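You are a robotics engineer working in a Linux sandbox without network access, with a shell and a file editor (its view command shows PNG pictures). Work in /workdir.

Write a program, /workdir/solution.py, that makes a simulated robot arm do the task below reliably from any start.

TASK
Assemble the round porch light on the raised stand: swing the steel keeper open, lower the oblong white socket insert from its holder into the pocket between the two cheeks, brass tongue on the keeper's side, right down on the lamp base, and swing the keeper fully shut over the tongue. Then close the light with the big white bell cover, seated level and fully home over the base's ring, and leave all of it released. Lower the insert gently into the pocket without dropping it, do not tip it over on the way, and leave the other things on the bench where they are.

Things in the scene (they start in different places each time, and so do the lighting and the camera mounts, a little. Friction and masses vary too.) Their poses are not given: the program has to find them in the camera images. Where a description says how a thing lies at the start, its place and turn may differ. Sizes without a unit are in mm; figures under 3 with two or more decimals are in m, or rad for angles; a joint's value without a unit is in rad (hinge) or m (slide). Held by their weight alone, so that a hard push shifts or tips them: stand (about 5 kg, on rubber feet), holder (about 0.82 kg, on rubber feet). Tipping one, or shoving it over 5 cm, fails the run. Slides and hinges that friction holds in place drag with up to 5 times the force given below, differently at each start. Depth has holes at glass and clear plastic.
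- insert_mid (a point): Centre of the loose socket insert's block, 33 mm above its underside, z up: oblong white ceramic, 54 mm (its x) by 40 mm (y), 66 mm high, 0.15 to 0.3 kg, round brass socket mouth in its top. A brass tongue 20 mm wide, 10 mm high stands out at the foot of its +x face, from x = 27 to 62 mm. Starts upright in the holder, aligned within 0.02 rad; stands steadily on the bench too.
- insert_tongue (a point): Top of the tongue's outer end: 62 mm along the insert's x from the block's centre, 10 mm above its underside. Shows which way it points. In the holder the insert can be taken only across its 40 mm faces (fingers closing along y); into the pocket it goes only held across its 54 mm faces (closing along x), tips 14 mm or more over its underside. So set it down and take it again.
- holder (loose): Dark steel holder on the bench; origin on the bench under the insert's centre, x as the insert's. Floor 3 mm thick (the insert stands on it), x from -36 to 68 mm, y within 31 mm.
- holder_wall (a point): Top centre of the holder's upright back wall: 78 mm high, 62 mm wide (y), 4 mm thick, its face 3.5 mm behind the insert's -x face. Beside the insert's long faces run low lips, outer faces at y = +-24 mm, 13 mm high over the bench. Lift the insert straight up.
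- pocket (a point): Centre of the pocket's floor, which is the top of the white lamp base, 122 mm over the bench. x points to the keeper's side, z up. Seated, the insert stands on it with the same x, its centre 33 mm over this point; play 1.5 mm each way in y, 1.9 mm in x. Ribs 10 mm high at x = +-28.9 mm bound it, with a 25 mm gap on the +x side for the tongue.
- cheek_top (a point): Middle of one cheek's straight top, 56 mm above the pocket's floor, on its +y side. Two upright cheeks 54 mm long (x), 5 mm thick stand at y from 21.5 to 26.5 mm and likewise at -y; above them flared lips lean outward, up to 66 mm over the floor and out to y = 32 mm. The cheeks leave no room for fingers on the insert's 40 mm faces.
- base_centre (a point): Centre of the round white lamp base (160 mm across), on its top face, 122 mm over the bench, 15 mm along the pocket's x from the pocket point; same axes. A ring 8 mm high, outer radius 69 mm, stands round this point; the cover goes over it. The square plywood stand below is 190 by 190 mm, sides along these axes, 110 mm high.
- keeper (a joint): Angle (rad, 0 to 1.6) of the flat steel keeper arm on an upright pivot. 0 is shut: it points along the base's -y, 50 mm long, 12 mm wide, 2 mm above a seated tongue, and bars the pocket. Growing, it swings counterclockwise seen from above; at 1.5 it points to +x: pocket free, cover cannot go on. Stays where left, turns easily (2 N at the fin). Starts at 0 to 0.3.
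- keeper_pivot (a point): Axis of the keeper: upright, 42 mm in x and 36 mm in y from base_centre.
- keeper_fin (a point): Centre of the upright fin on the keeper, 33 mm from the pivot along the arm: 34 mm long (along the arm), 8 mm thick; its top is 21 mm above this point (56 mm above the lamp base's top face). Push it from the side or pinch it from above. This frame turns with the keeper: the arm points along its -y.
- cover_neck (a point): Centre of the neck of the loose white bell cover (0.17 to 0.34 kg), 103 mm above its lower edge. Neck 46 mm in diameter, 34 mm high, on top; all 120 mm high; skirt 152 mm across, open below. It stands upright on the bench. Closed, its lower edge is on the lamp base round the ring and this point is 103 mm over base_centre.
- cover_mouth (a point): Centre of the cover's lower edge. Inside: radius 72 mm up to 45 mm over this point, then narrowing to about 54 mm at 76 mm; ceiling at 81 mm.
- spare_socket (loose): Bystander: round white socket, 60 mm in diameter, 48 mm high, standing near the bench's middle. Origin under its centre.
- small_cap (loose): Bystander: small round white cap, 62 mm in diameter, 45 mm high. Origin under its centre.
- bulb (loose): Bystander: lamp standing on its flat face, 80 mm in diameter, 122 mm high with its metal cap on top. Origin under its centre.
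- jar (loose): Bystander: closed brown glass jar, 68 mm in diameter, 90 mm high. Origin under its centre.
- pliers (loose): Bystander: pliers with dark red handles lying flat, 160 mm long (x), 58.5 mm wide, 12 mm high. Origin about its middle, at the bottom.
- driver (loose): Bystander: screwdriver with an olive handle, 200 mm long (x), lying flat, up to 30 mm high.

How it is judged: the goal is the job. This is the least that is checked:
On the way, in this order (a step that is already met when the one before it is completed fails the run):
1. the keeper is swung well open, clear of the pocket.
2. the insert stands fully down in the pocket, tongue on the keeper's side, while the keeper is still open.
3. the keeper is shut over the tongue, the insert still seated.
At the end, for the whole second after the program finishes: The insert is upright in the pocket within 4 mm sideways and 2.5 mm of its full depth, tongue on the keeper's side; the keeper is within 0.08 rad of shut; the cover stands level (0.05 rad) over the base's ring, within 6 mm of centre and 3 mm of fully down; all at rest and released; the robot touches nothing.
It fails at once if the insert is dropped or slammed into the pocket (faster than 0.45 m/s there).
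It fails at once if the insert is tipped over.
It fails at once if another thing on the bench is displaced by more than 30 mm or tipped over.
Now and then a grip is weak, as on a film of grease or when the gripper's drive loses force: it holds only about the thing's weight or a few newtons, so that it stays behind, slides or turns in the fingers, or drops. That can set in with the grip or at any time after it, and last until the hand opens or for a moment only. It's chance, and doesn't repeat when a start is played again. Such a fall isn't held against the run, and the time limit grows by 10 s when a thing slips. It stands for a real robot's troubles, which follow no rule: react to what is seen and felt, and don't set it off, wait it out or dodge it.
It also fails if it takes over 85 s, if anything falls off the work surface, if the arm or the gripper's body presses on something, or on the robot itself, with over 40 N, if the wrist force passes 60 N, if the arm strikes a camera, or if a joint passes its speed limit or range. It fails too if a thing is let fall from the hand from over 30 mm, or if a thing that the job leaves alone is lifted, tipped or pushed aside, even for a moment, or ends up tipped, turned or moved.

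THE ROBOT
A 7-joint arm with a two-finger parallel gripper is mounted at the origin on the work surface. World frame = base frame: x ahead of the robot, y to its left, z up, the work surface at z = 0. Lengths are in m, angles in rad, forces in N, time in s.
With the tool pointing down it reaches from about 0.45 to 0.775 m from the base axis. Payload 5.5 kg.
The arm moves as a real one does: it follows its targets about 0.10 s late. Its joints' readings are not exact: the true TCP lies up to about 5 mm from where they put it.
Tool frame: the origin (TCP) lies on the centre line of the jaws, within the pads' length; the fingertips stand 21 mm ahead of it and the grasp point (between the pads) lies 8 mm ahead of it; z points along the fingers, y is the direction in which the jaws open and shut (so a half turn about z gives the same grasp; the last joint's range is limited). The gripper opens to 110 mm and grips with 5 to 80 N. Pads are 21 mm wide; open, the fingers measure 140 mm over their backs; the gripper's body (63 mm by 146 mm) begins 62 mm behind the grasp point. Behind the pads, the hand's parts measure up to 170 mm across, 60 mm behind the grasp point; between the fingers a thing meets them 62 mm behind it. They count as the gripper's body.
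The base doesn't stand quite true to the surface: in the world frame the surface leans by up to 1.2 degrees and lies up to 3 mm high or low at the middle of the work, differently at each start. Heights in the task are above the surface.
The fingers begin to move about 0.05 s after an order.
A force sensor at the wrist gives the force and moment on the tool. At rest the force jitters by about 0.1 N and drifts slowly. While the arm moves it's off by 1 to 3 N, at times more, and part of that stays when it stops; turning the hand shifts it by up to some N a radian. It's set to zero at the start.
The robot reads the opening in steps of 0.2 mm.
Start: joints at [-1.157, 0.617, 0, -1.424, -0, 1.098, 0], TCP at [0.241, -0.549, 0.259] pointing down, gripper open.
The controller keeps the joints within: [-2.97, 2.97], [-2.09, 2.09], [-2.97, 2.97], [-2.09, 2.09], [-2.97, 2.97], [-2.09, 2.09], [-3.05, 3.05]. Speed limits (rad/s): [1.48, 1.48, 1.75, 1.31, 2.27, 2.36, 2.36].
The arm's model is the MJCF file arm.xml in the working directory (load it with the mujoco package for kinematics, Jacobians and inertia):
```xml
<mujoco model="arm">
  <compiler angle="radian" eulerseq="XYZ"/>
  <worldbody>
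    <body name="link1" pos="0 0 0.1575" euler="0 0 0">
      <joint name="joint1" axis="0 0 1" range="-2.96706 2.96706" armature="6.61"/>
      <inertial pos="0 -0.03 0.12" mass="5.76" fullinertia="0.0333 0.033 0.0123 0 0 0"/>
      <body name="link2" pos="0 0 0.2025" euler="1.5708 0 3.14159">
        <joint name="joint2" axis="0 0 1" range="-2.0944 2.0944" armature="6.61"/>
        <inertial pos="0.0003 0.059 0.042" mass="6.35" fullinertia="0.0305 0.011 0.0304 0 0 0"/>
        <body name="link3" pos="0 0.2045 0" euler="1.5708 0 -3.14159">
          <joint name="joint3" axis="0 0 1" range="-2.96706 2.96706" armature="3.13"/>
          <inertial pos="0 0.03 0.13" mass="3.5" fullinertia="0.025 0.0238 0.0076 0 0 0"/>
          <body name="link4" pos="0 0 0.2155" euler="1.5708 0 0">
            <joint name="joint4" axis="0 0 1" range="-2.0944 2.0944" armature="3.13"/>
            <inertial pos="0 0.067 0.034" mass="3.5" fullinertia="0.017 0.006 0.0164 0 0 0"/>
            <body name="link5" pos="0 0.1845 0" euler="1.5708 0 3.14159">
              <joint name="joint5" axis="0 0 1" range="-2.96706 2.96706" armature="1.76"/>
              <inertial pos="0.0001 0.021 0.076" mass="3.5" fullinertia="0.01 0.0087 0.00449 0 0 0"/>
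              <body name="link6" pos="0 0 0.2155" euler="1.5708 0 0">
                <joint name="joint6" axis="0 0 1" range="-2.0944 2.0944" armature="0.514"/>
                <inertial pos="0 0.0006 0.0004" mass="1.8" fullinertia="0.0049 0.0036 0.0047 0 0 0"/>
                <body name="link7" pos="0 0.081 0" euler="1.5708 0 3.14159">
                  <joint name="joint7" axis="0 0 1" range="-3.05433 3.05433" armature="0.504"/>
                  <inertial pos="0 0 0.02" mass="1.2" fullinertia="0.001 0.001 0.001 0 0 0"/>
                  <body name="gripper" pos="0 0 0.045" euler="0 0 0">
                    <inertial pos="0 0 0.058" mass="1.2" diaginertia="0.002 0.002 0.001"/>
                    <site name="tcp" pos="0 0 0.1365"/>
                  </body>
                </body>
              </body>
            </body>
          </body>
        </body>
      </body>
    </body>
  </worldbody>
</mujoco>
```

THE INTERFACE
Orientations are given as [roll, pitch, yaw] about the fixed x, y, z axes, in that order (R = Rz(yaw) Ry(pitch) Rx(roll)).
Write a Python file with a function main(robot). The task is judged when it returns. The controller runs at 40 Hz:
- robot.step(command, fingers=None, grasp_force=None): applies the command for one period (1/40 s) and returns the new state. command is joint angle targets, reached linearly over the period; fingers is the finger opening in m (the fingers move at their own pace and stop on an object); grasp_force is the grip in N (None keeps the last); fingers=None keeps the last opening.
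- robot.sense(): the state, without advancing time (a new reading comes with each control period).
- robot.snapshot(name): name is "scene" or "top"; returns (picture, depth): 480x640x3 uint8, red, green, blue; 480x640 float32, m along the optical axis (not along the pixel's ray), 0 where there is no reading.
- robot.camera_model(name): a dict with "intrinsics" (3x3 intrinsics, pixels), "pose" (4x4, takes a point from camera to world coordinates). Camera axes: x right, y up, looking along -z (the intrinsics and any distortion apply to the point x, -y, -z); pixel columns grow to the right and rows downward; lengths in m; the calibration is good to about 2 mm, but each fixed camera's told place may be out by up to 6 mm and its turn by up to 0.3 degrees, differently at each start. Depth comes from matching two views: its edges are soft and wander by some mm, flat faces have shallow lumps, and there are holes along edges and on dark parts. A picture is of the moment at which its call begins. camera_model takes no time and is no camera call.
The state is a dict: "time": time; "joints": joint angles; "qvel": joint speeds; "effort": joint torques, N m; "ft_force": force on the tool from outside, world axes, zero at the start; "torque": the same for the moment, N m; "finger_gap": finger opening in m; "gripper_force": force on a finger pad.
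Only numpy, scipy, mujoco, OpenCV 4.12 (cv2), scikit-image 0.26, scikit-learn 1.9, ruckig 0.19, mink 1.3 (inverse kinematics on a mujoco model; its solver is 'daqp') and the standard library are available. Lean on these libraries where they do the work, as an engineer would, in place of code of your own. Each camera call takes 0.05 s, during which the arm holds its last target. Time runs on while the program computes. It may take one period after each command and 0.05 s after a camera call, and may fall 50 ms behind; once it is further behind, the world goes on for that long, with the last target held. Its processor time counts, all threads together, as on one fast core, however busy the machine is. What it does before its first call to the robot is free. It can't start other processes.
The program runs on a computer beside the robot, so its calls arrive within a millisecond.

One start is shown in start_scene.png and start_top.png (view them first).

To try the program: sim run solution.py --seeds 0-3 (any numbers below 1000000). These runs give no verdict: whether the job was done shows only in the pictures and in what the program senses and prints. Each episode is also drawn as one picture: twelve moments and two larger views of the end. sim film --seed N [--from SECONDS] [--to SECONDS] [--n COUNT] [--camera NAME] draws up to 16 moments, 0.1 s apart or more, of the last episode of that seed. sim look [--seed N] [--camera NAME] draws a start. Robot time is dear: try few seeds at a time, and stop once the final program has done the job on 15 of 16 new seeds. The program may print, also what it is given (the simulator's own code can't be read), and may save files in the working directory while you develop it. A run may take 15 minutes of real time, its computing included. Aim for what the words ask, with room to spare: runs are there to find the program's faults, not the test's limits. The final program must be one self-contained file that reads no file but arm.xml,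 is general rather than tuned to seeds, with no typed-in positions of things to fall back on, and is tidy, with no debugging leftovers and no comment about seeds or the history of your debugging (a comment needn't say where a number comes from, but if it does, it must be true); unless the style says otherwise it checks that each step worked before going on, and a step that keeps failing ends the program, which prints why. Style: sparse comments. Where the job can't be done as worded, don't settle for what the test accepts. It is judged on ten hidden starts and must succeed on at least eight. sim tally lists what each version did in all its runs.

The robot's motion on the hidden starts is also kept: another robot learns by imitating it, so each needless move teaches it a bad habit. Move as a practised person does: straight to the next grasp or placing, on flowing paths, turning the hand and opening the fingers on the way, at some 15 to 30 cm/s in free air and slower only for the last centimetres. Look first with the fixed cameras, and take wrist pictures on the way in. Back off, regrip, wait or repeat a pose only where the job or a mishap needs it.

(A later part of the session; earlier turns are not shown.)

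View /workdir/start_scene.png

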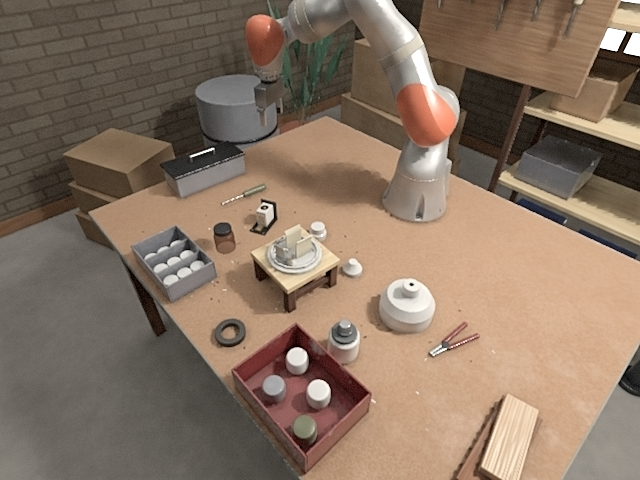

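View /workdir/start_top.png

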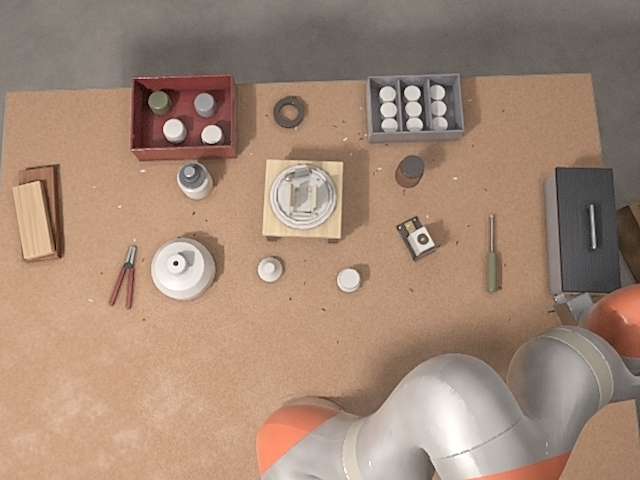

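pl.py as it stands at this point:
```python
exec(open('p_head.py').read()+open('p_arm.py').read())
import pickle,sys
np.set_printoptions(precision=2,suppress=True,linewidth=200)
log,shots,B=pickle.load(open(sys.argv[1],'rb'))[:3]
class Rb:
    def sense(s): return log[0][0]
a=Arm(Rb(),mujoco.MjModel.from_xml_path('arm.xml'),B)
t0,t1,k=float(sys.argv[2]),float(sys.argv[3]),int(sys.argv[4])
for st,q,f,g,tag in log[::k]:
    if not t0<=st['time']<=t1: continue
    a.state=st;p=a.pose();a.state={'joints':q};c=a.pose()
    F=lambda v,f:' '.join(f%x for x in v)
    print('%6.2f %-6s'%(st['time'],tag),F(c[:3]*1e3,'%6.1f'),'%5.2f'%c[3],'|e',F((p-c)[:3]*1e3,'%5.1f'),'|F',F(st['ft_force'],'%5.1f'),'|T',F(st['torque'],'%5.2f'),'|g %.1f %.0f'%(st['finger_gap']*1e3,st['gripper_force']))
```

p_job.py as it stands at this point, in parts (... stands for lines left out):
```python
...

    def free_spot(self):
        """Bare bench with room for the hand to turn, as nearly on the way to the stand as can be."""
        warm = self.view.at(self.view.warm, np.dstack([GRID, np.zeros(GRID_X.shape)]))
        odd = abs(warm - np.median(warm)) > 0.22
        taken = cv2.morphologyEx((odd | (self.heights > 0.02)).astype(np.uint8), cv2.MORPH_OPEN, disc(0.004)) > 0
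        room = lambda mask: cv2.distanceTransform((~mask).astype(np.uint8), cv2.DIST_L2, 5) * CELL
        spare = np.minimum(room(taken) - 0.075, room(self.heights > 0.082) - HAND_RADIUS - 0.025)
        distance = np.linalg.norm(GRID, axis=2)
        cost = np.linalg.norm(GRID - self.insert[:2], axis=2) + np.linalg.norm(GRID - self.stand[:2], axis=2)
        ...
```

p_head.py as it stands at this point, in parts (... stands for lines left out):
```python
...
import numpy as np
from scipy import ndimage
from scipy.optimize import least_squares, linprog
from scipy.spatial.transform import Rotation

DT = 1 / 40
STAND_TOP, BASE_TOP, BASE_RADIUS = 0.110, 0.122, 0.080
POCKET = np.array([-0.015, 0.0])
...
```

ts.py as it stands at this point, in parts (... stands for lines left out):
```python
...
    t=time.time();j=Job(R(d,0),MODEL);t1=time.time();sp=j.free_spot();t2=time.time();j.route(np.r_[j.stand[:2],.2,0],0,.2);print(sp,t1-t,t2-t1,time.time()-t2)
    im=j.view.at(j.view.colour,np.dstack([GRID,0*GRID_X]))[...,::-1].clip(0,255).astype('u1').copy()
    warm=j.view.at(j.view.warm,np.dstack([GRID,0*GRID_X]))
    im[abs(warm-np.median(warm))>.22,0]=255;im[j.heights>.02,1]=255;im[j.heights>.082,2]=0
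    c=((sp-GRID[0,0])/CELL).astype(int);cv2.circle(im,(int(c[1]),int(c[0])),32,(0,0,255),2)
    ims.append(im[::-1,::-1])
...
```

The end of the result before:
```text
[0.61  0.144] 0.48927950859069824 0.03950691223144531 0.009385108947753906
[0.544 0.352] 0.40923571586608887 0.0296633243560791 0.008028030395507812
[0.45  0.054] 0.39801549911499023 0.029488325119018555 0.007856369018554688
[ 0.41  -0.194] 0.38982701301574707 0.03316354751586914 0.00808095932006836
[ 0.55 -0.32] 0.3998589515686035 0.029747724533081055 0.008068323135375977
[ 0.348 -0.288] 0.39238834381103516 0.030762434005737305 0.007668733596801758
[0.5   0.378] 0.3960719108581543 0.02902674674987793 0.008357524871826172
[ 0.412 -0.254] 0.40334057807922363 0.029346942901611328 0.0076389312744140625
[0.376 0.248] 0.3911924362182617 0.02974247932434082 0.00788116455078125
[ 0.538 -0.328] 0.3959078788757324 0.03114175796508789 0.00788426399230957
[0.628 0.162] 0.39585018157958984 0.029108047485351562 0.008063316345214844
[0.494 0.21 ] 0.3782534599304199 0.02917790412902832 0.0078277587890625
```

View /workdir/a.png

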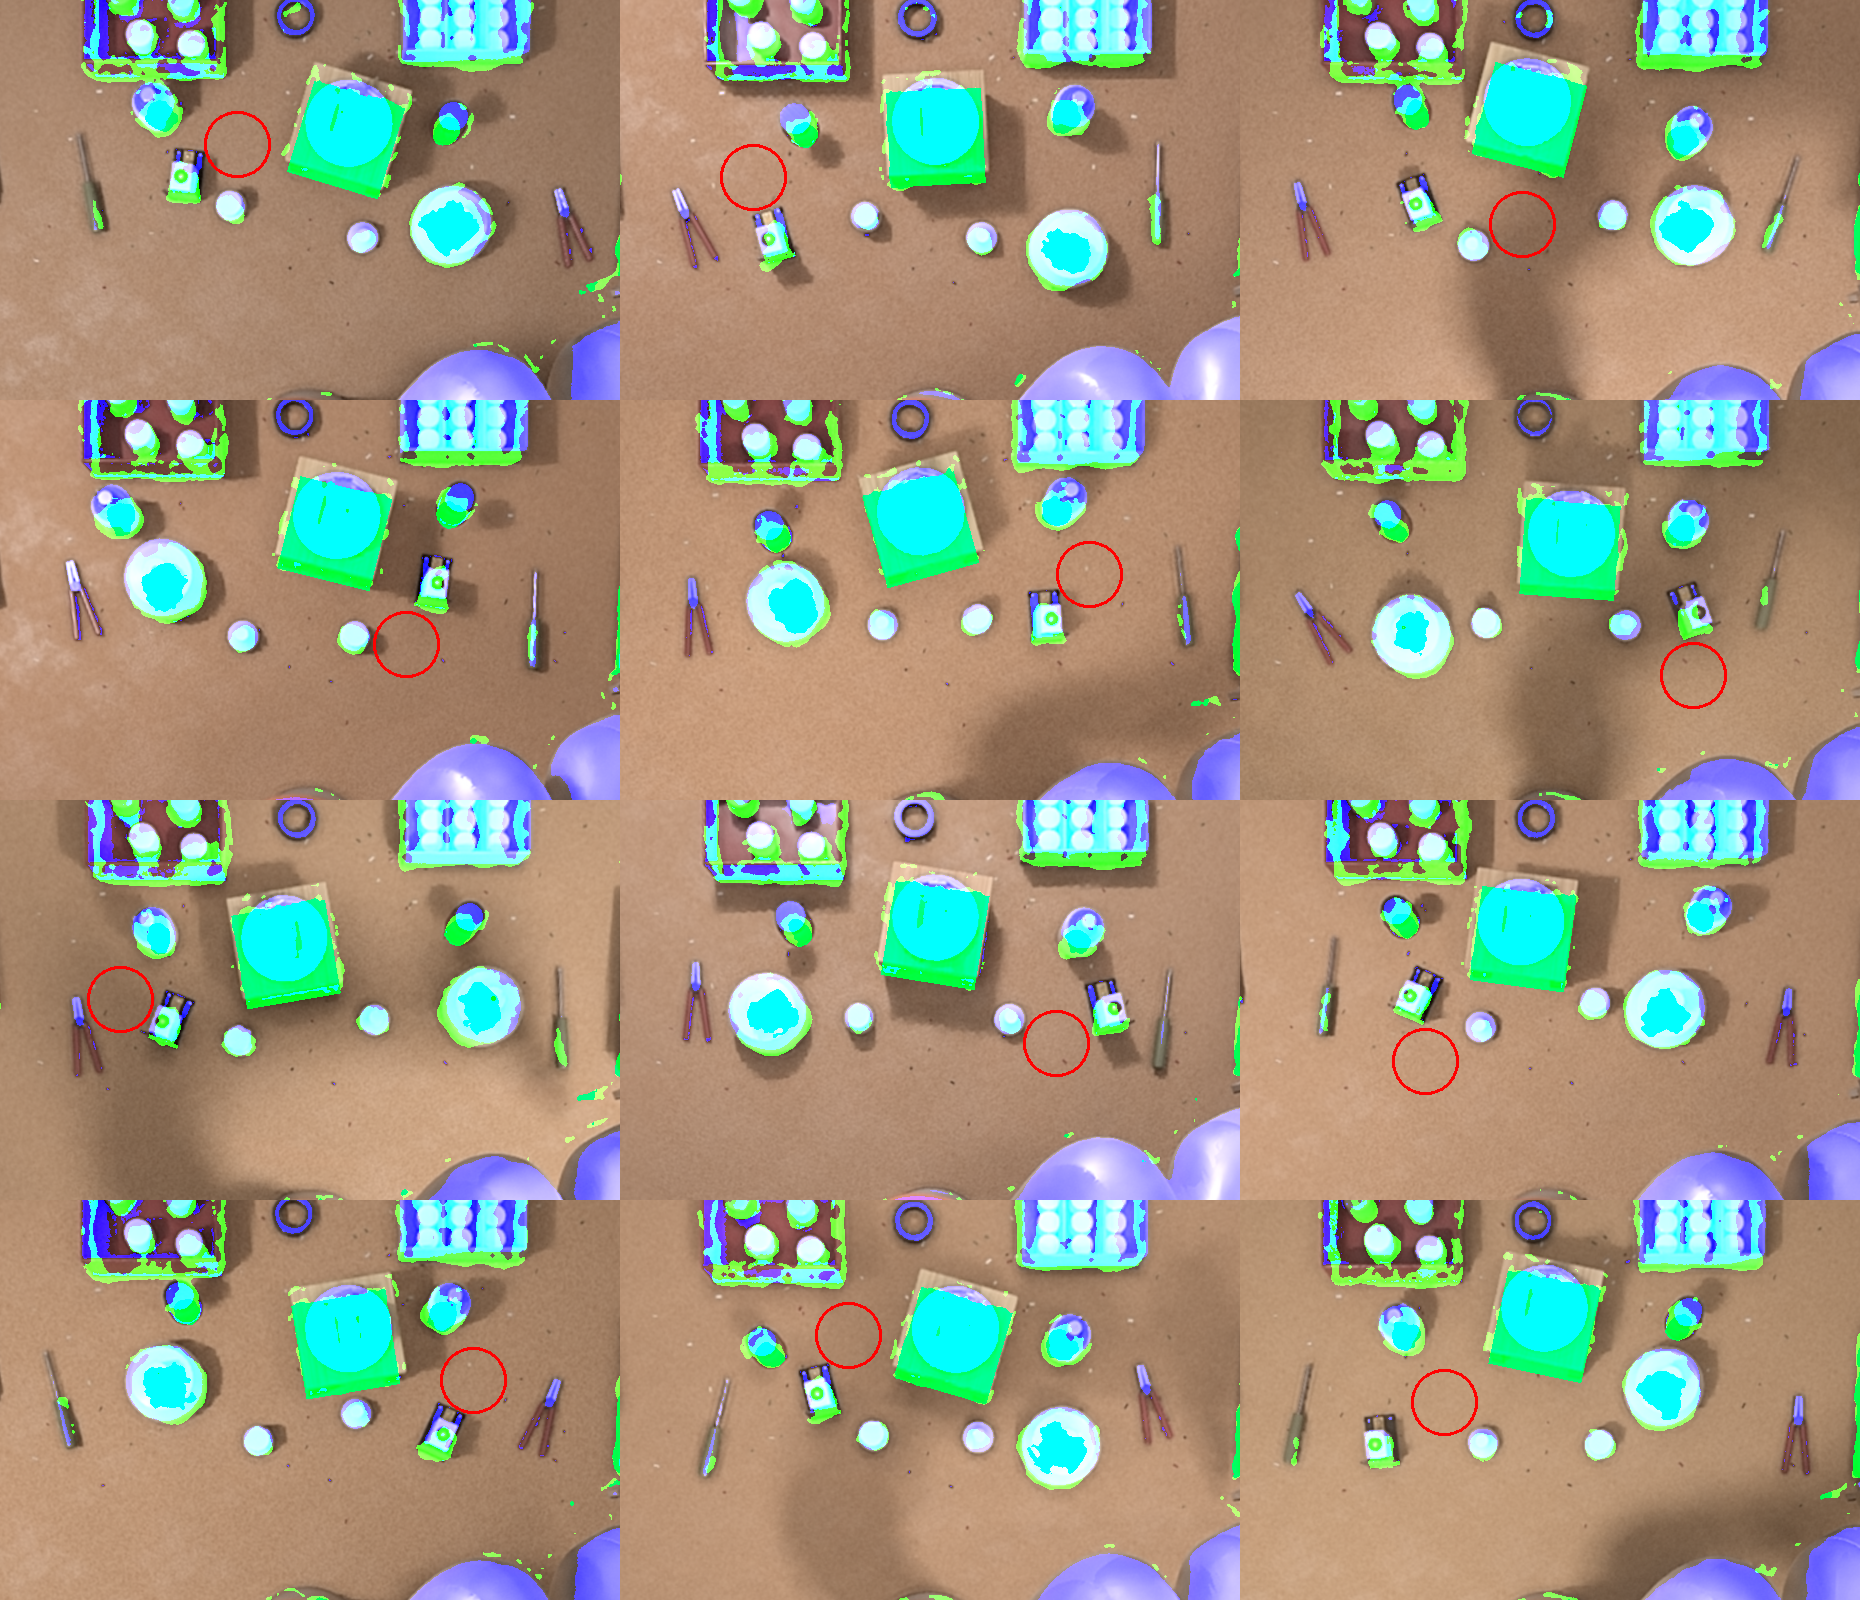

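```bash
cd /workdir; python - <<'E'
s=open('p_job.py').read()
a=s.index('        warm = self.view.at');b=s.index('        room = lambda')
s=s[:a]+'''        colour = self.view.at(self.view.colour, np.dstack([GRID, np.zeros(GRID_X.shape)]))
        hue = np.diff(colour, axis=2) / (colour.mean(2, keepdims=True) + 10)
        odd = np.linalg.norm(hue - np.median(hue[::4, ::4], axis=(0, 1)), axis=2) > 0.13
        taken = (cv2.morphologyEx(odd.astype(np.uint8), cv2.MORPH_OPEN, np.ones((3, 3))) > 0) | (self.heights > 0.02)
        taken = remove_small_objects(taken, max_size=40)
        self.taken = taken
'''+s[b:]
s=s.replace("room(taken) - 0.075","room(taken) - 0.078")
open('p_job.py','w').write(s)
s=open('p_head.py').read()
s=s.replace("import Rotation\n","import Rotation\nfrom skimage.morphology import remove_small_objects\n")
open('p_head.py','w').write(s)
E
sh mk.sh; sed -i 's/im\[abs(warm-np.median(warm))>.22,0\]=255;im\[j.heights>.02,1\]=255;/im[j.taken,1]=255;/' ts.py; OMP_NUM_THREADS=1 python ts.py; sim run x.py --seeds 0-1
```

View /workdir/a.png

```text
[0.622 0.142] 0.41606926918029785 0.051937103271484375 0.009636402130126953
[0.548 0.356] 0.4540443420410156 0.04680585861206055 0.008310079574584961
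[0.448 0.05 ] 0.531580924987793 0.05681657791137695 0.011234045028686523
[ 0.406 -0.196] 0.568260669708252 0.04739737510681152 0.008283615112304688
[ 0.552 -0.324] 0.46247410774230957 0.05398249626159668 0.010468006134033203
[ 0.346 -0.294] 0.3966059684753418 0.0439298152923584 0.008009195327758789
[0.508 0.38 ] 0.39386701583862305 0.04268145561218262 0.007984399795532227
[ 0.402 -0.252] 0.3814523220062256 0.04242253303527832 0.00773167610168457
[0.372 0.254] 0.38401365280151367 0.04579424858093262 0.007835149765014648
[ 0.542 -0.334] 0.510906457901001 0.04367542266845703 0.00757598876953125
[0.632 0.162] 0.38466787338256836 0.043015241622924805 0.007990121841430664
[0.494 0.21 ] 0.38582277297973633 0.04291701316833496 0.007814645767211914
seed 0: ran (33.02 s, 0.5 s of it while the program computed)
  peaks (forces smoothed over 0.04 s; joint_speed as a share of its limit): {'wrist_N': 32.14, 'joint_speed': 0.7}
  printed:
    logs/31845.pkl
    5.4 grasp -1.22 8.81 59
    7.7 shift [-3.85 -5.6 ] 78 0.25
    11.2 grasp 0.0 39.98 19
    13.3 land True 0.05 [-11.42  -0.97  36.85] [-0.48  2.32 -0.01] [-0.  0.]
    15.8 grasp -0.07 54.03 25
    19.1 land True 0.57 [-6.21  0.83 26.18] [0.31 1.53 0.  ] [-0.  0.]
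    22.1 grasp 0.1 7.85 17
    27.4 grasp 0.0 45.7 19
    30.9 land True 7.32 [0.72 1.49 7.59] [ 0.28  0.08 -0.05] [-0.04 -0.04]
seed 1: ran (33.46 s, 0.53 s of it while the program computed)
  peaks (forces smoothed over 0.04 s; joint_speed as a share of its limit): {'wrist_N': 25.26, 'joint_speed': 0.7}
  printed:
    logs/78543.pkl
    4.9 grasp 0.23 8.09 27
    7.1 shift [ 2.72 -2.05] 78 0.32
    11.0 grasp 0.0 39.98 19
    13.1 land True 0.24 [-7.4   4.83 27.4 ] [0.66 1.23 0.01] [0. 0.]
    15.6 grasp 0.0 54.03 25
    19.3 land True -0.41 [-1.62 -0.59  5.57] [-0.02 -0.04 -0.  ] [-0.03 -0.1 ]
    22.3 grasp -0.07 7.85 17
    27.6 grasp 0.0 45.7 19
    31.3 land True 0.64 [-2.28 -0.14 21.9 ] [-0.06  0.79 -0.01] [-0.03  0.07]
seed 0 drawn, picture: /workdir/pics/film_15_0.png
seed 1 drawn, picture: /workdir/pics/film_15_1.png
2 run
```

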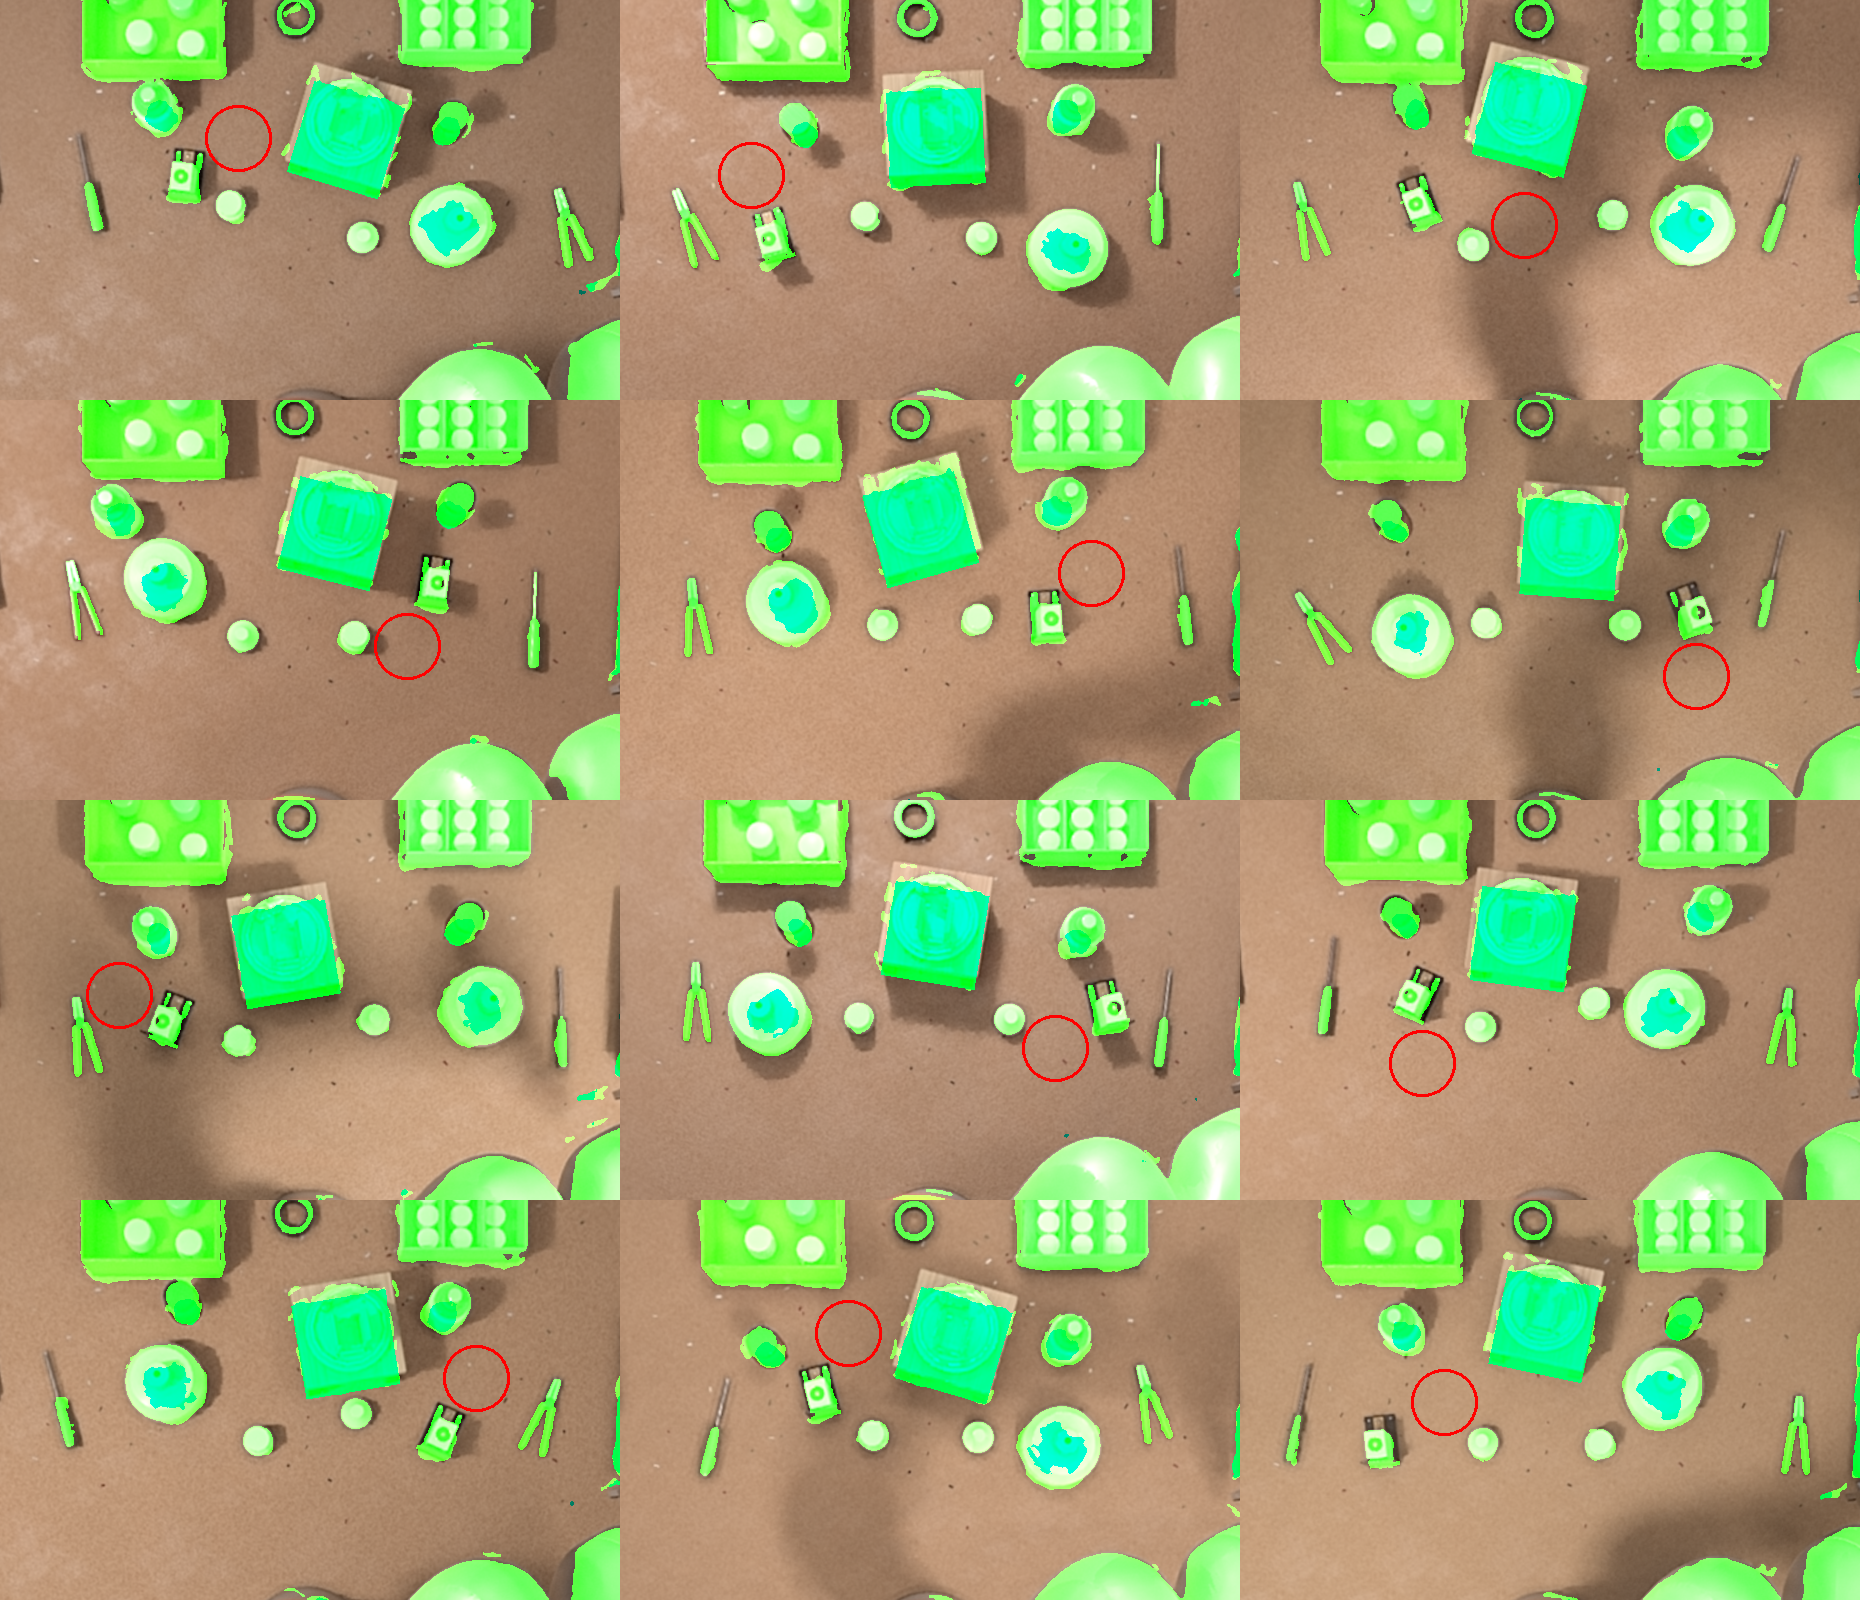

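View /workdir/pics/film_15_0.png

```bash
cd /workdir; python pl.py logs/31845.pkl 3.6 7.9 3; python pl.py logs/31845.pkl 10.6 11.3 2;python pl.py logs/31845.pkl 13.2 13.6 1; python pl.py logs/31845.pkl 26.9 27.5 2;  python pl.py logs/31845.pkl 30.5 31.2 1
```

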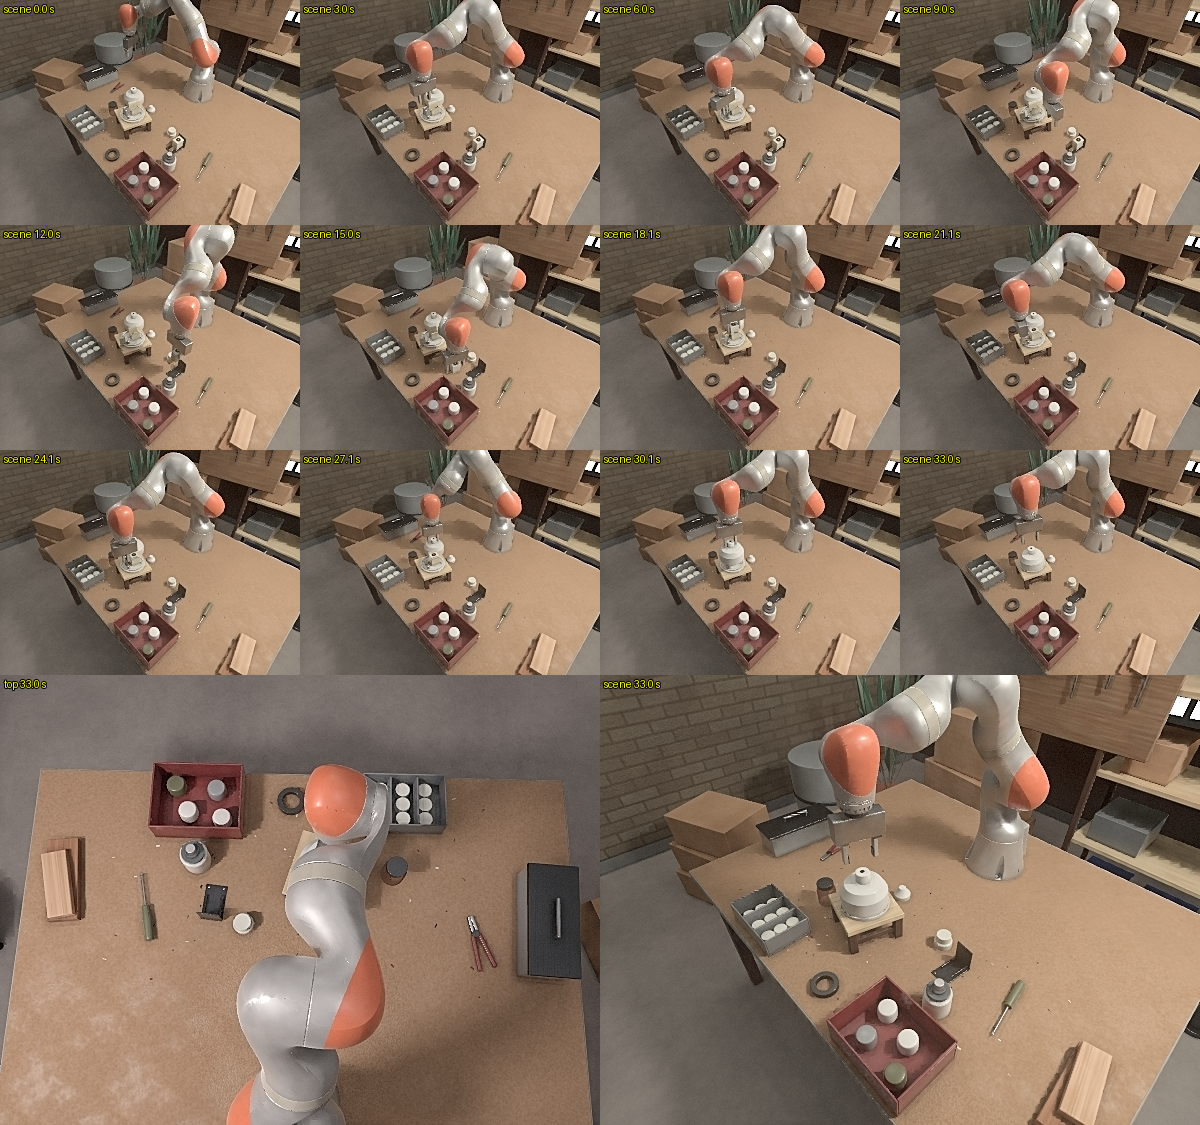

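```text
  3.62 reach   664.9  -81.5  158.4 -0.14 |e  -0.0  -0.0   4.4 |F   0.5  -0.5  -1.4 |T -0.05 -0.04  0.00 |g 48.1 0
  3.70 reach   664.9  -81.5  158.0 -0.14 |e  -0.1   0.0   1.2 |F   0.6  -0.3  -1.1 |T -0.04 -0.02  0.00 |g 48.1 0
  3.77 grasp   664.9  -81.5  158.0 -0.14 |e  -0.1   0.0   0.2 |F   0.6  -0.3  -0.4 |T -0.04 -0.02 -0.01 |g 48.1 0
  3.85 grasp   664.9  -81.5  158.0 -0.14 |e  -0.0  -0.0   0.0 |F   0.6  -0.3  -0.1 |T -0.04 -0.03 -0.00 |g 48.1 0
  3.92 grasp   664.9  -81.5  158.0 -0.14 |e  -0.0   0.0  -0.0 |F   0.6  -0.3  -0.1 |T -0.04 -0.03  0.00 |g 44.7 0
  4.00 grasp   664.9  -81.5  158.0 -0.14 |e  -0.0   0.0  -0.0 |F   0.4  -0.2  -0.2 |T -0.04 -0.03 -0.00 |g 40.0 0
  4.08 grasp   664.9  -81.5  158.0 -0.14 |e   0.0   0.0   0.0 |F   0.6  -0.3   0.0 |T -0.05 -0.03 -0.00 |g 34.7 0
  4.15 grasp   664.9  -81.5  158.0 -0.14 |e   0.0   0.0   0.0 |F   0.4  -0.1   0.1 |T -0.03 -0.03 -0.00 |g 29.5 0
  4.22 grasp   664.9  -81.5  158.0 -0.14 |e   0.0   0.0   0.0 |F   0.7  -0.5  -0.0 |T -0.05 -0.03  0.00 |g 24.3 0
  4.30 grasp   664.9  -81.5  158.0 -0.14 |e  -0.0   0.0   0.0 |F   0.6  -0.3   0.1 |T -0.04 -0.03  0.00 |g 19.0 0
  4.38 grasp   664.9  -81.5  158.0 -0.14 |e   0.0  -0.0   0.0 |F   0.8  -0.3   0.1 |T -0.04 -0.03  0.00 |g 13.8 0
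  4.45 grasp   664.2  -81.4  158.0 -0.14 |e   0.2  -0.0  -0.1 |F  -5.5   0.2   3.4 |T  0.07  1.15  0.17 |g 10.2 8
  4.53 grasp   663.6  -81.3  158.0 -0.14 |e   0.6  -0.1  -0.0 |F   0.6  -0.4   0.4 |T -0.08  0.03  0.15 |g 10.2 8
  4.60 grasp   663.6  -81.3  158.0 -0.14 |e   0.2  -0.1  -0.0 |F   1.6  -0.9  -0.8 |T -0.17 -0.18  0.11 |g 10.0 8
  4.67 grasp   663.6  -81.3  158.0 -0.14 |e   0.1  -0.1  -0.0 |F   1.8  -1.1  -1.2 |T -0.19 -0.27  0.10 |g 9.8 8
  4.75 grasp   663.7  -81.3  158.0 -0.14 |e  -0.1  -0.0  -0.0 |F   2.0  -1.3  -0.7 |T -0.18 -0.27  0.09 |g 9.8 8
  4.83 grasp   663.7  -81.3  158.0 -0.14 |e  -0.1  -0.1  -0.0 |F   0.5  -0.9  -0.6 |T -0.15 -0.02  0.10 |g 9.8 8
  4.90 grasp   663.7  -81.3  158.0 -0.14 |e  -0.0  -0.0  -0.0 |F   0.3  -0.8  -0.2 |T -0.14  0.06  0.09 |g 9.8 8
  4.97 grasp   663.7  -81.3  158.0 -0.14 |e  -0.0  -0.1  -0.0 |F   0.2  -1.0  -0.3 |T -0.13  0.06  0.10 |g 9.8 8
  5.05 grasp   663.7  -81.3  158.0 -0.14 |e  -0.0  -0.0  -0.0 |F  -0.0  -1.0  -0.0 |T -0.14  0.06  0.10 |g 9.8 8
  5.12 grasp   663.7  -81.3  158.0 -0.14 |e  -0.0  -0.1  -0.0 |F  -0.1  -1.0  -0.2 |T -0.14  0.06  0.10 |g 9.8 8
  5.20 grasp   663.7  -81.3  158.0 -0.14 |e  -0.0  -0.0  -0.0 |F   0.0  -0.9  -0.3 |T -0.14  0.06  0.10 |g 9.8 8
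  5.28 grasp   663.7  -81.3  158.0 -0.14 |e  -0.0  -0.0  -0.0 |F   0.1  -0.9  -0.1 |T -0.14  0.07  0.10 |g 9.8 8
  5.35 grasp   663.7  -81.3  158.0 -0.14 |e  -0.4  -0.0  -0.1 |F  -6.9  -0.5   3.9 |T -0.08  1.41  0.34 |g 9.0 34
  5.42 swing   663.7  -81.3  158.0 -0.14 |e  -0.4  -0.0  -0.1 |F  -6.7  -0.8   3.0 |T -0.08  1.37  0.35 |g 8.8 34
  5.50 swing   663.7  -81.3  158.0 -0.13 |e  -0.5   0.0  -0.1 |F  -6.4  -0.7   2.6 |T -0.06  1.27  0.32 |g 8.8 34
  5.58 swing   664.2  -81.4  158.0 -0.11 |e  -0.9   0.1  -0.1 |F  -8.1   0.2   3.4 |T  0.10  1.64  0.32 |g 8.8 34
  5.65 swing   664.8  -81.5  158.0 -0.08 |e  -1.4   0.2  -0.1 |F -13.2   2.6   5.8 |T  0.62  2.56  0.35 |g 8.3 34
  5.72 swing   665.6  -81.4  158.0 -0.03 |e  -1.8   0.2  -0.1 |F -14.8   2.2   7.7 |T  0.58  2.94  0.30 |g 8.1 34
  5.80 swing   666.7  -81.3  158.0  0.02 |e  -2.1   0.2  -0.1 |F -13.7   2.7   6.8 |T  0.61  2.75  0.26 |g 8.1 35
  5.88 swing   668.0  -81.1  158.0  0.08 |e  -2.4   0.1  -0.1 |F -13.1   1.8   6.9 |T  0.53  2.62  0.23 |g 8.1 35
  5.95 swing   669.5  -80.8  158.0  0.14 |e  -2.6  -0.1  -0.1 |F -12.3   1.8   6.9 |T  0.42  2.61  0.23 |g 7.9 35
  6.03 swing   671.2  -80.4  158.0  0.21 |e  -2.8  -0.4  -0.1 |F -12.4   1.1   6.7 |T  0.26  2.51  0.20 |g 7.9 35
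  6.10 swing   673.0  -79.7  158.0  0.29 |e  -2.9  -0.7  -0.1 |F -12.0   0.3   6.6 |T  0.05  2.49  0.19 |g 7.9 35
  6.17 swing   674.9  -79.0  158.0  0.37 |e  -3.0  -1.0  -0.1 |F -12.5  -1.5   7.0 |T -0.17  2.49  0.19 |g 7.9 35
  6.25 swing   676.7  -78.0  158.0  0.45 |e  -3.0  -1.3  -0.1 |F -12.6  -2.5   6.6 |T -0.38  2.50  0.19 |g 7.9 35
  6.33 swing   678.5  -76.9  158.0  0.53 |e  -2.9  -1.5  -0.1 |F -12.5  -3.9   7.0 |T -0.59  2.50  0.19 |g 7.9 35
  6.40 swing   680.1  -75.7  158.0  0.61 |e  -2.8  -1.8  -0.1 |F -12.0  -4.4   6.1 |T -0.79  2.46  0.19 |g 7.9 35
  6.47 swing   681.7  -74.3  158.0  0.69 |e  -2.6  -2.1  -0.0 |F -11.8  -5.1   6.6 |T -1.01  2.43  0.19 |g 7.9 35
  6.55 swing   683.0  -72.9  158.0  0.77 |e  -2.4  -2.2  -0.0 |F -11.6  -7.0   6.0 |T -1.23  2.35  0.19 |g 7.9 35
  6.62 swing   684.2  -71.4  158.0  0.85 |e  -2.1  -2.4  -0.0 |F -10.6  -7.3   6.0 |T -1.41  2.22  0.19 |g 7.9 35
  6.70 swing   685.2  -70.0  158.0  0.92 |e  -1.9  -2.4  -0.0 |F  -9.3  -8.3   6.3 |T -1.63  2.19  0.19 |g 7.9 35
  6.78 swing   686.0  -68.6  158.0  0.99 |e  -1.6  -2.4   0.0 |F  -9.2  -9.0   5.3 |T -1.76  2.00  0.17 |g 7.9 35
  6.85 swing   686.7  -67.4  158.0  1.04 |e  -1.3  -2.4   0.0 |F  -7.2  -9.2   5.4 |T -1.84  1.79  0.16 |g 7.9 35
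  6.92 swing   687.1  -66.3  158.0  1.10 |e  -1.1  -2.2   0.0 |F  -7.2  -8.9   4.7 |T -1.87  1.58  0.14 |g 7.9 35
  7.00 swing   687.5  -65.4  158.0  1.14 |e  -0.8  -2.0   0.0 |F  -5.5  -8.7   4.1 |T -1.86  1.36  0.12 |g 7.9 35
  7.08 swing   687.7  -64.7  158.0  1.17 |e  -0.6  -1.7   0.0 |F  -4.8  -9.0   4.0 |T -1.89  1.21  0.11 |g 7.9 35
  7.15 swing   687.8  -64.4  158.0  1.20 |e  -0.4  -1.3   0.1 |F  -3.7  -7.8   3.6 |T -1.72  1.00  0.07 |g 7.9 35
  7.22 swing   687.7  -64.3  158.0  1.21 |e  -0.2  -0.9   0.1 |F  -2.5  -6.8   2.9 |T -1.52  0.79  0.04 |g 7.9 35
  7.30 swing   687.6  -64.5  158.0  1.21 |e  -0.0  -0.5   0.1 |F  -1.4  -5.6   2.5 |T -1.28  0.59 -0.00 |g 7.9 35
  7.38 swing   687.6  -64.7  158.0  1.21 |e   0.0  -0.4   0.1 |F  -0.4  -5.0   2.2 |T -1.17  0.44 -0.03 |g 7.9 35
  7.45 swing   687.6  -64.8  158.0  1.21 |e   0.1  -0.2   0.1 |F  -0.0  -4.1   2.1 |T -0.98  0.33 -0.06 |g 7.9 35
  7.53 swing   687.5  -64.9  158.0  1.21 |e   0.1  -0.2   0.1 |F   0.2  -2.9   1.8 |T -0.78  0.25 -0.08 |g 7.9 35
  7.60 releas  687.5  -64.9  158.0  1.21 |e   0.0  -0.2   0.1 |F  -1.3  -0.1  -0.1 |T -0.02  0.04 -0.00 |g 10.9 0
  7.67 releas  687.5  -64.9  158.0  1.21 |e  -0.0  -0.0   0.0 |F  -1.1  -0.2  -0.1 |T -0.03  0.03 -0.00 |g 18.1 0
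  7.75 reach   687.5  -64.9  159.3  1.21 |e  -0.0   0.0  -1.2 |F  -1.2  -0.2  -0.7 |T -0.04  0.02 -0.01 |g 19.5 0
  7.83 reach   687.5  -64.9  164.4  1.21 |e  -0.1   0.0  -5.1 |F  -1.1  -0.1  -1.7 |T -0.04  0.03 -0.01 |g 20.0 0
  7.90 reach   687.5  -64.9  174.2  1.21 |e  -0.2   0.0 -10.3 |F  -1.2   0.3  -1.8 |T -0.03  0.03 -0.01 |g 20.0 0
 10.62 grasp   527.6  239.9   33.0  1.46 |e  -0.0  -0.0   0.0 |F  -1.5  -0.4   0.2 |T -0.04  0.04 -0.01 |g 68.1 0
 10.68 grasp   527.6  239.9   33.0  1.46 |e  -0.0  -0.0   0.0 |F  -1.5  -0.3   0.1 |T -0.04  0.04 -0.01 |g 66.2 0
 10.72 grasp   527.6  239.9   33.0  1.46 |e  -0.0  -0.0  -0.0 |F  -1.6  -0.6  -0.1 |T -0.04  0.04 -0.02 |g 63.3 0
 10.78 grasp   527.6  239.9   33.0  1.46 |e   0.0  -0.0   0.0 |F  -1.3  -0.3   0.1 |T -0.03  0.04 -0.01 |g 60.0 0
 10.82 grasp   527.6  239.9   33.0  1.46 |e   0.0   0.0   0.0 |F  -1.4  -0.5   0.1 |T -0.04  0.04 -0.01 |g 56.6 0
 10.88 grasp   527.6  239.9   33.0  1.46 |e   0.0  -0.0   0.0 |F  -1.3  -0.3   0.1 |T -0.04  0.04 -0.02 |g 53.1 0
 10.93 grasp   527.6  239.9   33.0  1.46 |e   0.0   0.0   0.0 |F  -1.5  -0.3  -0.1 |T -0.04  0.04 -0.01 |g 49.5 0
 10.97 grasp   527.6  239.9   33.0  1.46 |e  -0.0   0.0   0.0 |F  -1.4  -0.7   0.2 |T -0.04  0.04 -0.01 |g 46.2 0
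 11.03 grasp   527.6  239.9   33.0  1.46 |e  -0.0  -0.0  -0.0 |F  -1.5  -0.2   0.2 |T -0.06  0.04 -0.01 |g 42.6 0
 11.07 grasp   527.6  239.9   33.0  1.46 |e  -0.0  -0.0  -0.0 |F  -1.8  -0.9   0.3 |T -0.20  0.07  0.02 |g 40.0 8
 11.12 grasp   527.6  239.9   33.0  1.46 |e  -0.0  -0.0  -0.0 |F  -1.5  -1.0   0.4 |T -0.19  0.08  0.02 |g 40.0 20
 11.18 grasp   527.6  239.9   33.0  1.46 |e  -0.0  -0.0  -0.0 |F  -1.8  -1.1   0.3 |T -0.20  0.09  0.02 |g 40.0 20
 11.22 lower   527.6  239.9   34.3  1.46 |e  -0.1  -0.1  -1.2 |F  -1.1  -1.1  -2.3 |T -0.20  0.03  0.00 |g 40.0 20
 11.28 lower   527.6  239.9   37.2  1.46 |e  -0.1  -0.1  -3.6 |F  -1.9  -0.5  -3.2 |T -0.08  0.05 -0.01 |g 40.0 20
 13.20 lower   618.1  136.4   30.6  1.28 |e  -0.1  -0.0   1.7 |F  -1.2  -0.1  -1.7 |T -0.03  0.04 -0.01 |g 40.0 20
 13.22 lower   618.1  136.4   30.1  1.28 |e  -0.1  -0.0   1.7 |F  -1.4  -0.5  -1.9 |T -0.04  0.04 -0.01 |g 40.0 20
 13.25 lower   618.1  136.4   29.6  1.28 |e  -0.1  -0.0   1.7 |F  -1.3  -0.2  -1.9 |T -0.04  0.04 -0.01 |g 40.0 20
 13.28 lower   618.1  136.4   29.1  1.28 |e  -0.1  -0.0   1.7 |F  -1.3  -0.2  -2.4 |T -0.04  0.04 -0.01 |g 40.0 20
 13.30 lower   618.1  136.4   28.6  1.28 |e  -0.1  -0.0   1.7 |F  -1.1  -0.5  -2.3 |T -0.03  0.04 -0.00 |g 40.0 20
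 13.32 lower   618.1  136.4   28.1  1.28 |e  -0.1   0.0   1.9 |F -11.9  -2.7  36.2 |T -0.63  2.26  0.01 |g 40.0 20
 13.35 lower   618.1  136.4   30.5  1.28 |e  -0.0   0.0  -0.6 |F -11.9  -2.7  39.3 |T -0.71  2.28  0.09 |g 40.0 20
 13.38 lower   618.1  136.4   30.0  1.28 |e   0.1   0.0  -0.1 |F  -9.7  -1.9  26.8 |T -0.55  1.72  0.04 |g 40.0 20
 13.40 releas  618.1  136.4   30.0  1.28 |e   0.1   0.0   0.1 |F  -5.3  -1.3   9.6 |T -0.40  0.84 -0.04 |g 40.0 20
 13.43 releas  618.1  136.4   30.0  1.28 |e   0.1   0.0   0.1 |F  -3.5  -0.8   6.3 |T -0.26  0.53 -0.04 |g 40.0 20
 13.45 releas  618.1  136.4   30.0  1.28 |e   0.1   0.0   0.1 |F  -2.2  -0.3   0.1 |T -0.05  0.09 -0.00 |g 43.1 0
 13.47 releas  618.1  136.4   30.0  1.28 |e   0.1   0.0   0.0 |F  -1.6  -0.4  -0.0 |T -0.03  0.05 -0.00 |g 49.0 0
 13.50 releas  618.1  136.4   30.0  1.28 |e   0.0   0.0   0.0 |F  -1.4  -0.2   0.0 |T -0.03  0.04 -0.01 |g 56.9 0
 13.53 releas  618.1  136.4   30.0  1.28 |e   0.0  -0.0   0.0 |F  -1.3  -0.4   0.2 |T -0.04  0.04 -0.01 |g 65.9 0
 13.55 releas  618.1  136.4   30.0  1.28 |e   0.0   0.0   0.0 |F  -1.4  -0.2   0.1 |T -0.04  0.04 -0.01 |g 75.4 0
 13.57 regrip  618.1  136.4   30.0  1.28 |e   0.0   0.0   0.0 |F  -1.3  -0.4  -0.0 |T -0.03  0.04 -0.00 |g 82.1 0
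 13.60 regrip  618.1  136.4   30.0  1.28 |e   0.0   0.0   0.0 |F  -1.5  -0.3   0.0 |T -0.03  0.04 -0.02 |g 86.2 0
 26.93 grasp   440.9 -285.3   96.0  2.85 |e  -0.0   0.0   0.0 |F  -1.6  -2.1   0.0 |T -0.11  0.04 -0.03 |g 67.6 0
 26.98 grasp   440.9 -285.3   96.0  2.85 |e  -0.0   0.0  -0.0 |F  -1.5  -2.2  -0.0 |T -0.10  0.05 -0.03 |g 64.3 0
 27.02 grasp   440.9 -285.3   96.0  2.85 |e  -0.0   0.0  -0.0 |F  -1.5  -2.5  -0.0 |T -0.10  0.04 -0.03 |g 60.7 0
 27.07 grasp   440.9 -285.3   96.0  2.85 |e   0.0   0.0   0.0 |F  -1.6  -2.3  -0.0 |T -0.10  0.03 -0.02 |g 57.4 0
 27.12 grasp   440.9 -285.3   96.0  2.85 |e  -0.0  -0.0  -0.0 |F  -1.5  -2.4  -0.1 |T -0.10  0.05 -0.02 |g 53.8 0
 27.18 grasp   440.9 -285.3   96.0  2.85 |e  -0.0   0.0  -0.0 |F  -2.4  -2.0   0.5 |T -0.03  0.28 -0.02 |g 50.2 1
 27.23 grasp   440.9 -285.3   96.0  2.85 |e  -0.1   0.0  -0.0 |F  -2.3  -1.9   0.4 |T -0.06  0.19 -0.02 |g 46.9 0
 27.27 grasp   440.9 -285.3   96.0  2.85 |e  -0.1   0.0  -0.0 |F  -2.1  -2.0   0.5 |T -0.05  0.24 -0.02 |g 45.7 20
 27.32 grasp   440.9 -285.3   96.0  2.85 |e  -0.1   0.0  -0.0 |F  -1.9  -1.9   0.7 |T -0.04  0.22 -0.02 |g 45.7 20
 27.38 lower   440.9 -285.3   96.5  2.85 |e  -0.1   0.0  -0.5 |F  -2.2  -2.0   0.4 |T -0.04  0.23 -0.02 |g 45.7 20
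 27.43 lower   440.9 -285.3   98.4  2.85 |e  -0.1   0.1  -2.2 |F  -1.3  -2.1  -3.1 |T -0.12  0.04 -0.02 |g 45.7 20
 27.48 lower   440.9 -285.3  102.4  2.85 |e  -0.1   0.1  -5.1 |F  -1.8  -1.8  -3.9 |T -0.11  0.06 -0.02 |g 45.7 20
 30.50 lower   614.9  -78.7  232.9  2.85 |e  -0.0   0.0   7.0 |F  -1.3  -2.1  -2.4 |T -0.11  0.05 -0.03 |g 45.7 20
 30.52 lower   614.9  -78.7  231.3  2.85 |e  -0.0  -0.0   6.6 |F  -1.4  -2.5  -2.2 |T -0.11  0.04 -0.03 |g 45.7 20
 30.55 lower   614.9  -78.7  230.0  2.85 |e  -0.1   0.0   6.0 |F  -1.4  -2.8  -2.7 |T -0.11  0.03 -0.02 |g 45.7 20
 30.57 lower   614.9  -78.7  229.2  2.85 |e  -0.0   0.0   5.0 |F  -1.2  -2.8  -3.2 |T -0.12  0.03 -0.03 |g 45.7 20
 30.60 lower   614.9  -78.7  228.6  2.85 |e  -0.1   0.0   4.0 |F  -1.3  -2.4  -3.2 |T -0.11  0.05 -0.02 |g 45.7 20
 30.62 lower   614.9  -78.7  228.1  2.85 |e  -0.1   0.0   3.1 |F  -1.9  -2.6  -3.8 |T -0.11  0.05 -0.02 |g 45.7 20
 30.65 lower   614.9  -78.7  227.6  2.85 |e  -0.1   0.0   2.5 |F  -1.6  -2.1  -3.4 |T -0.11  0.05 -0.02 |g 45.7 20
 30.68 lower   614.9  -78.7  227.1  2.85 |e  -0.1   0.0   2.1 |F  -1.6  -2.3  -2.8 |T -0.11  0.05 -0.02 |g 45.7 20
 30.70 lower   614.9  -78.7  226.6  2.85 |e  -0.1   0.0   1.9 |F  -1.6  -2.0  -2.6 |T -0.11  0.04 -0.02 |g 45.7 20
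 30.73 lower   614.9  -78.7  226.1  2.85 |e  -0.1   0.0   1.8 |F  -1.6  -2.1  -2.5 |T -0.11  0.05 -0.02 |g 45.7 20
 30.75 lower   614.9  -78.7  225.6  2.85 |e  -0.1   0.0   1.7 |F  -1.8  -1.9  -2.2 |T -0.11  0.04 -0.02 |g 45.7 20
 30.77 lower   614.9  -78.7  225.1  2.85 |e  -0.1   0.0   1.7 |F  -1.4  -1.9  -2.3 |T -0.11  0.04 -0.03 |g 45.7 20
 30.80 lower   614.9  -78.7  224.6  2.85 |e  -0.1   0.0   1.7 |F  -1.5  -2.2  -2.4 |T -0.11  0.04 -0.02 |g 45.7 20
 30.82 lower   614.9  -78.7  224.1  2.85 |e  -0.1   0.0   1.7 |F  -1.1  -1.6   0.3 |T -0.02  0.08 -0.05 |g 45.7 20
 30.85 lower   614.9  -78.7  223.6  2.85 |e  -0.0   0.0   1.8 |F  -0.7  -0.4   2.9 |T  0.17  0.12 -0.07 |g 45.7 20
 30.88 lower   614.9  -78.7  225.8  2.85 |e   0.0   0.1  -0.9 |F  -0.7  -0.4   3.9 |T  0.17  0.21 -0.10 |g 45.7 20
 30.90 lower   614.9  -78.7  225.3  2.85 |e   0.0   0.1  -0.6 |F  -1.3  -1.9  -2.2 |T -0.29  0.40 -0.04 |g 45.7 20
 30.93 releas  614.9  -78.7  225.3  2.85 |e  -0.2   0.1  -0.6 |F  -3.3  -3.8  -2.9 |T -0.50  0.48 -0.01 |g 45.7 20
 30.95 releas  614.9  -78.7  225.3  2.85 |e  -0.2  -0.0  -0.5 |F  -3.3  -3.7  -2.4 |T -0.47  0.48 -0.02 |g 45.7 20
 30.98 releas  614.9  -78.7  225.3  2.85 |e  -0.1  -0.0  -0.3 |F  -2.0  -2.4   0.6 |T -0.10  0.06 -0.02 |g 48.8 0
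 31.00 releas  614.9  -78.7  225.3  2.85 |e  -0.1  -0.0  -0.2 |F  -1.5  -2.4   0.5 |T -0.10  0.04 -0.03 |g 54.7 0
 31.02 releas  614.9  -78.7  225.3  2.85 |e  -0.0  -0.0  -0.1 |F  -1.3  -2.3   0.0 |T -0.10  0.04 -0.03 |g 62.1 0
 31.05 releas  614.9  -78.7  225.3  2.85 |e  -0.0  -0.0  -0.0 |F  -1.5  -2.1  -0.0 |T -0.10  0.04 -0.02 |g 67.1 0
 31.07 releas  614.9  -78.7  225.3  2.85 |e  -0.0  -0.0  -0.0 |F  -1.5  -2.4   0.2 |T -0.11  0.04 -0.02 |g 70.0 0
 31.10 put_co  614.9  -78.7  225.8  2.85 |e   0.0  -0.0  -0.5 |F  -1.4  -2.2   0.3 |T -0.11  0.04 -0.02 |g 71.6 0
 31.12 put_co  614.9  -78.7  226.6  2.85 |e  -0.0   0.0  -1.2 |F  -1.4  -2.4  -0.3 |T -0.10  0.04 -0.03 |g 72.6 0
 31.15 put_co  614.9  -78.7  227.7  2.85 |e  -0.0  -0.0  -2.2 |F  -1.4  -2.4  -0.6 |T -0.11  0.04 -0.03 |g 73.1 0
 31.18 put_co  614.9  -78.7  229.5  2.85 |e  -0.1   0.0  -3.6 |F  -1.3  -2.0  -1.1 |T -0.11  0.04 -0.03 |g 73.5 0
 31.20 put_co  614.9  -78.7  231.7  2.85 |e  -0.1  -0.0  -5.1 |F  -1.3  -2.1  -1.3 |T -0.10  0.04 -0.03 |g 73.8 0
```

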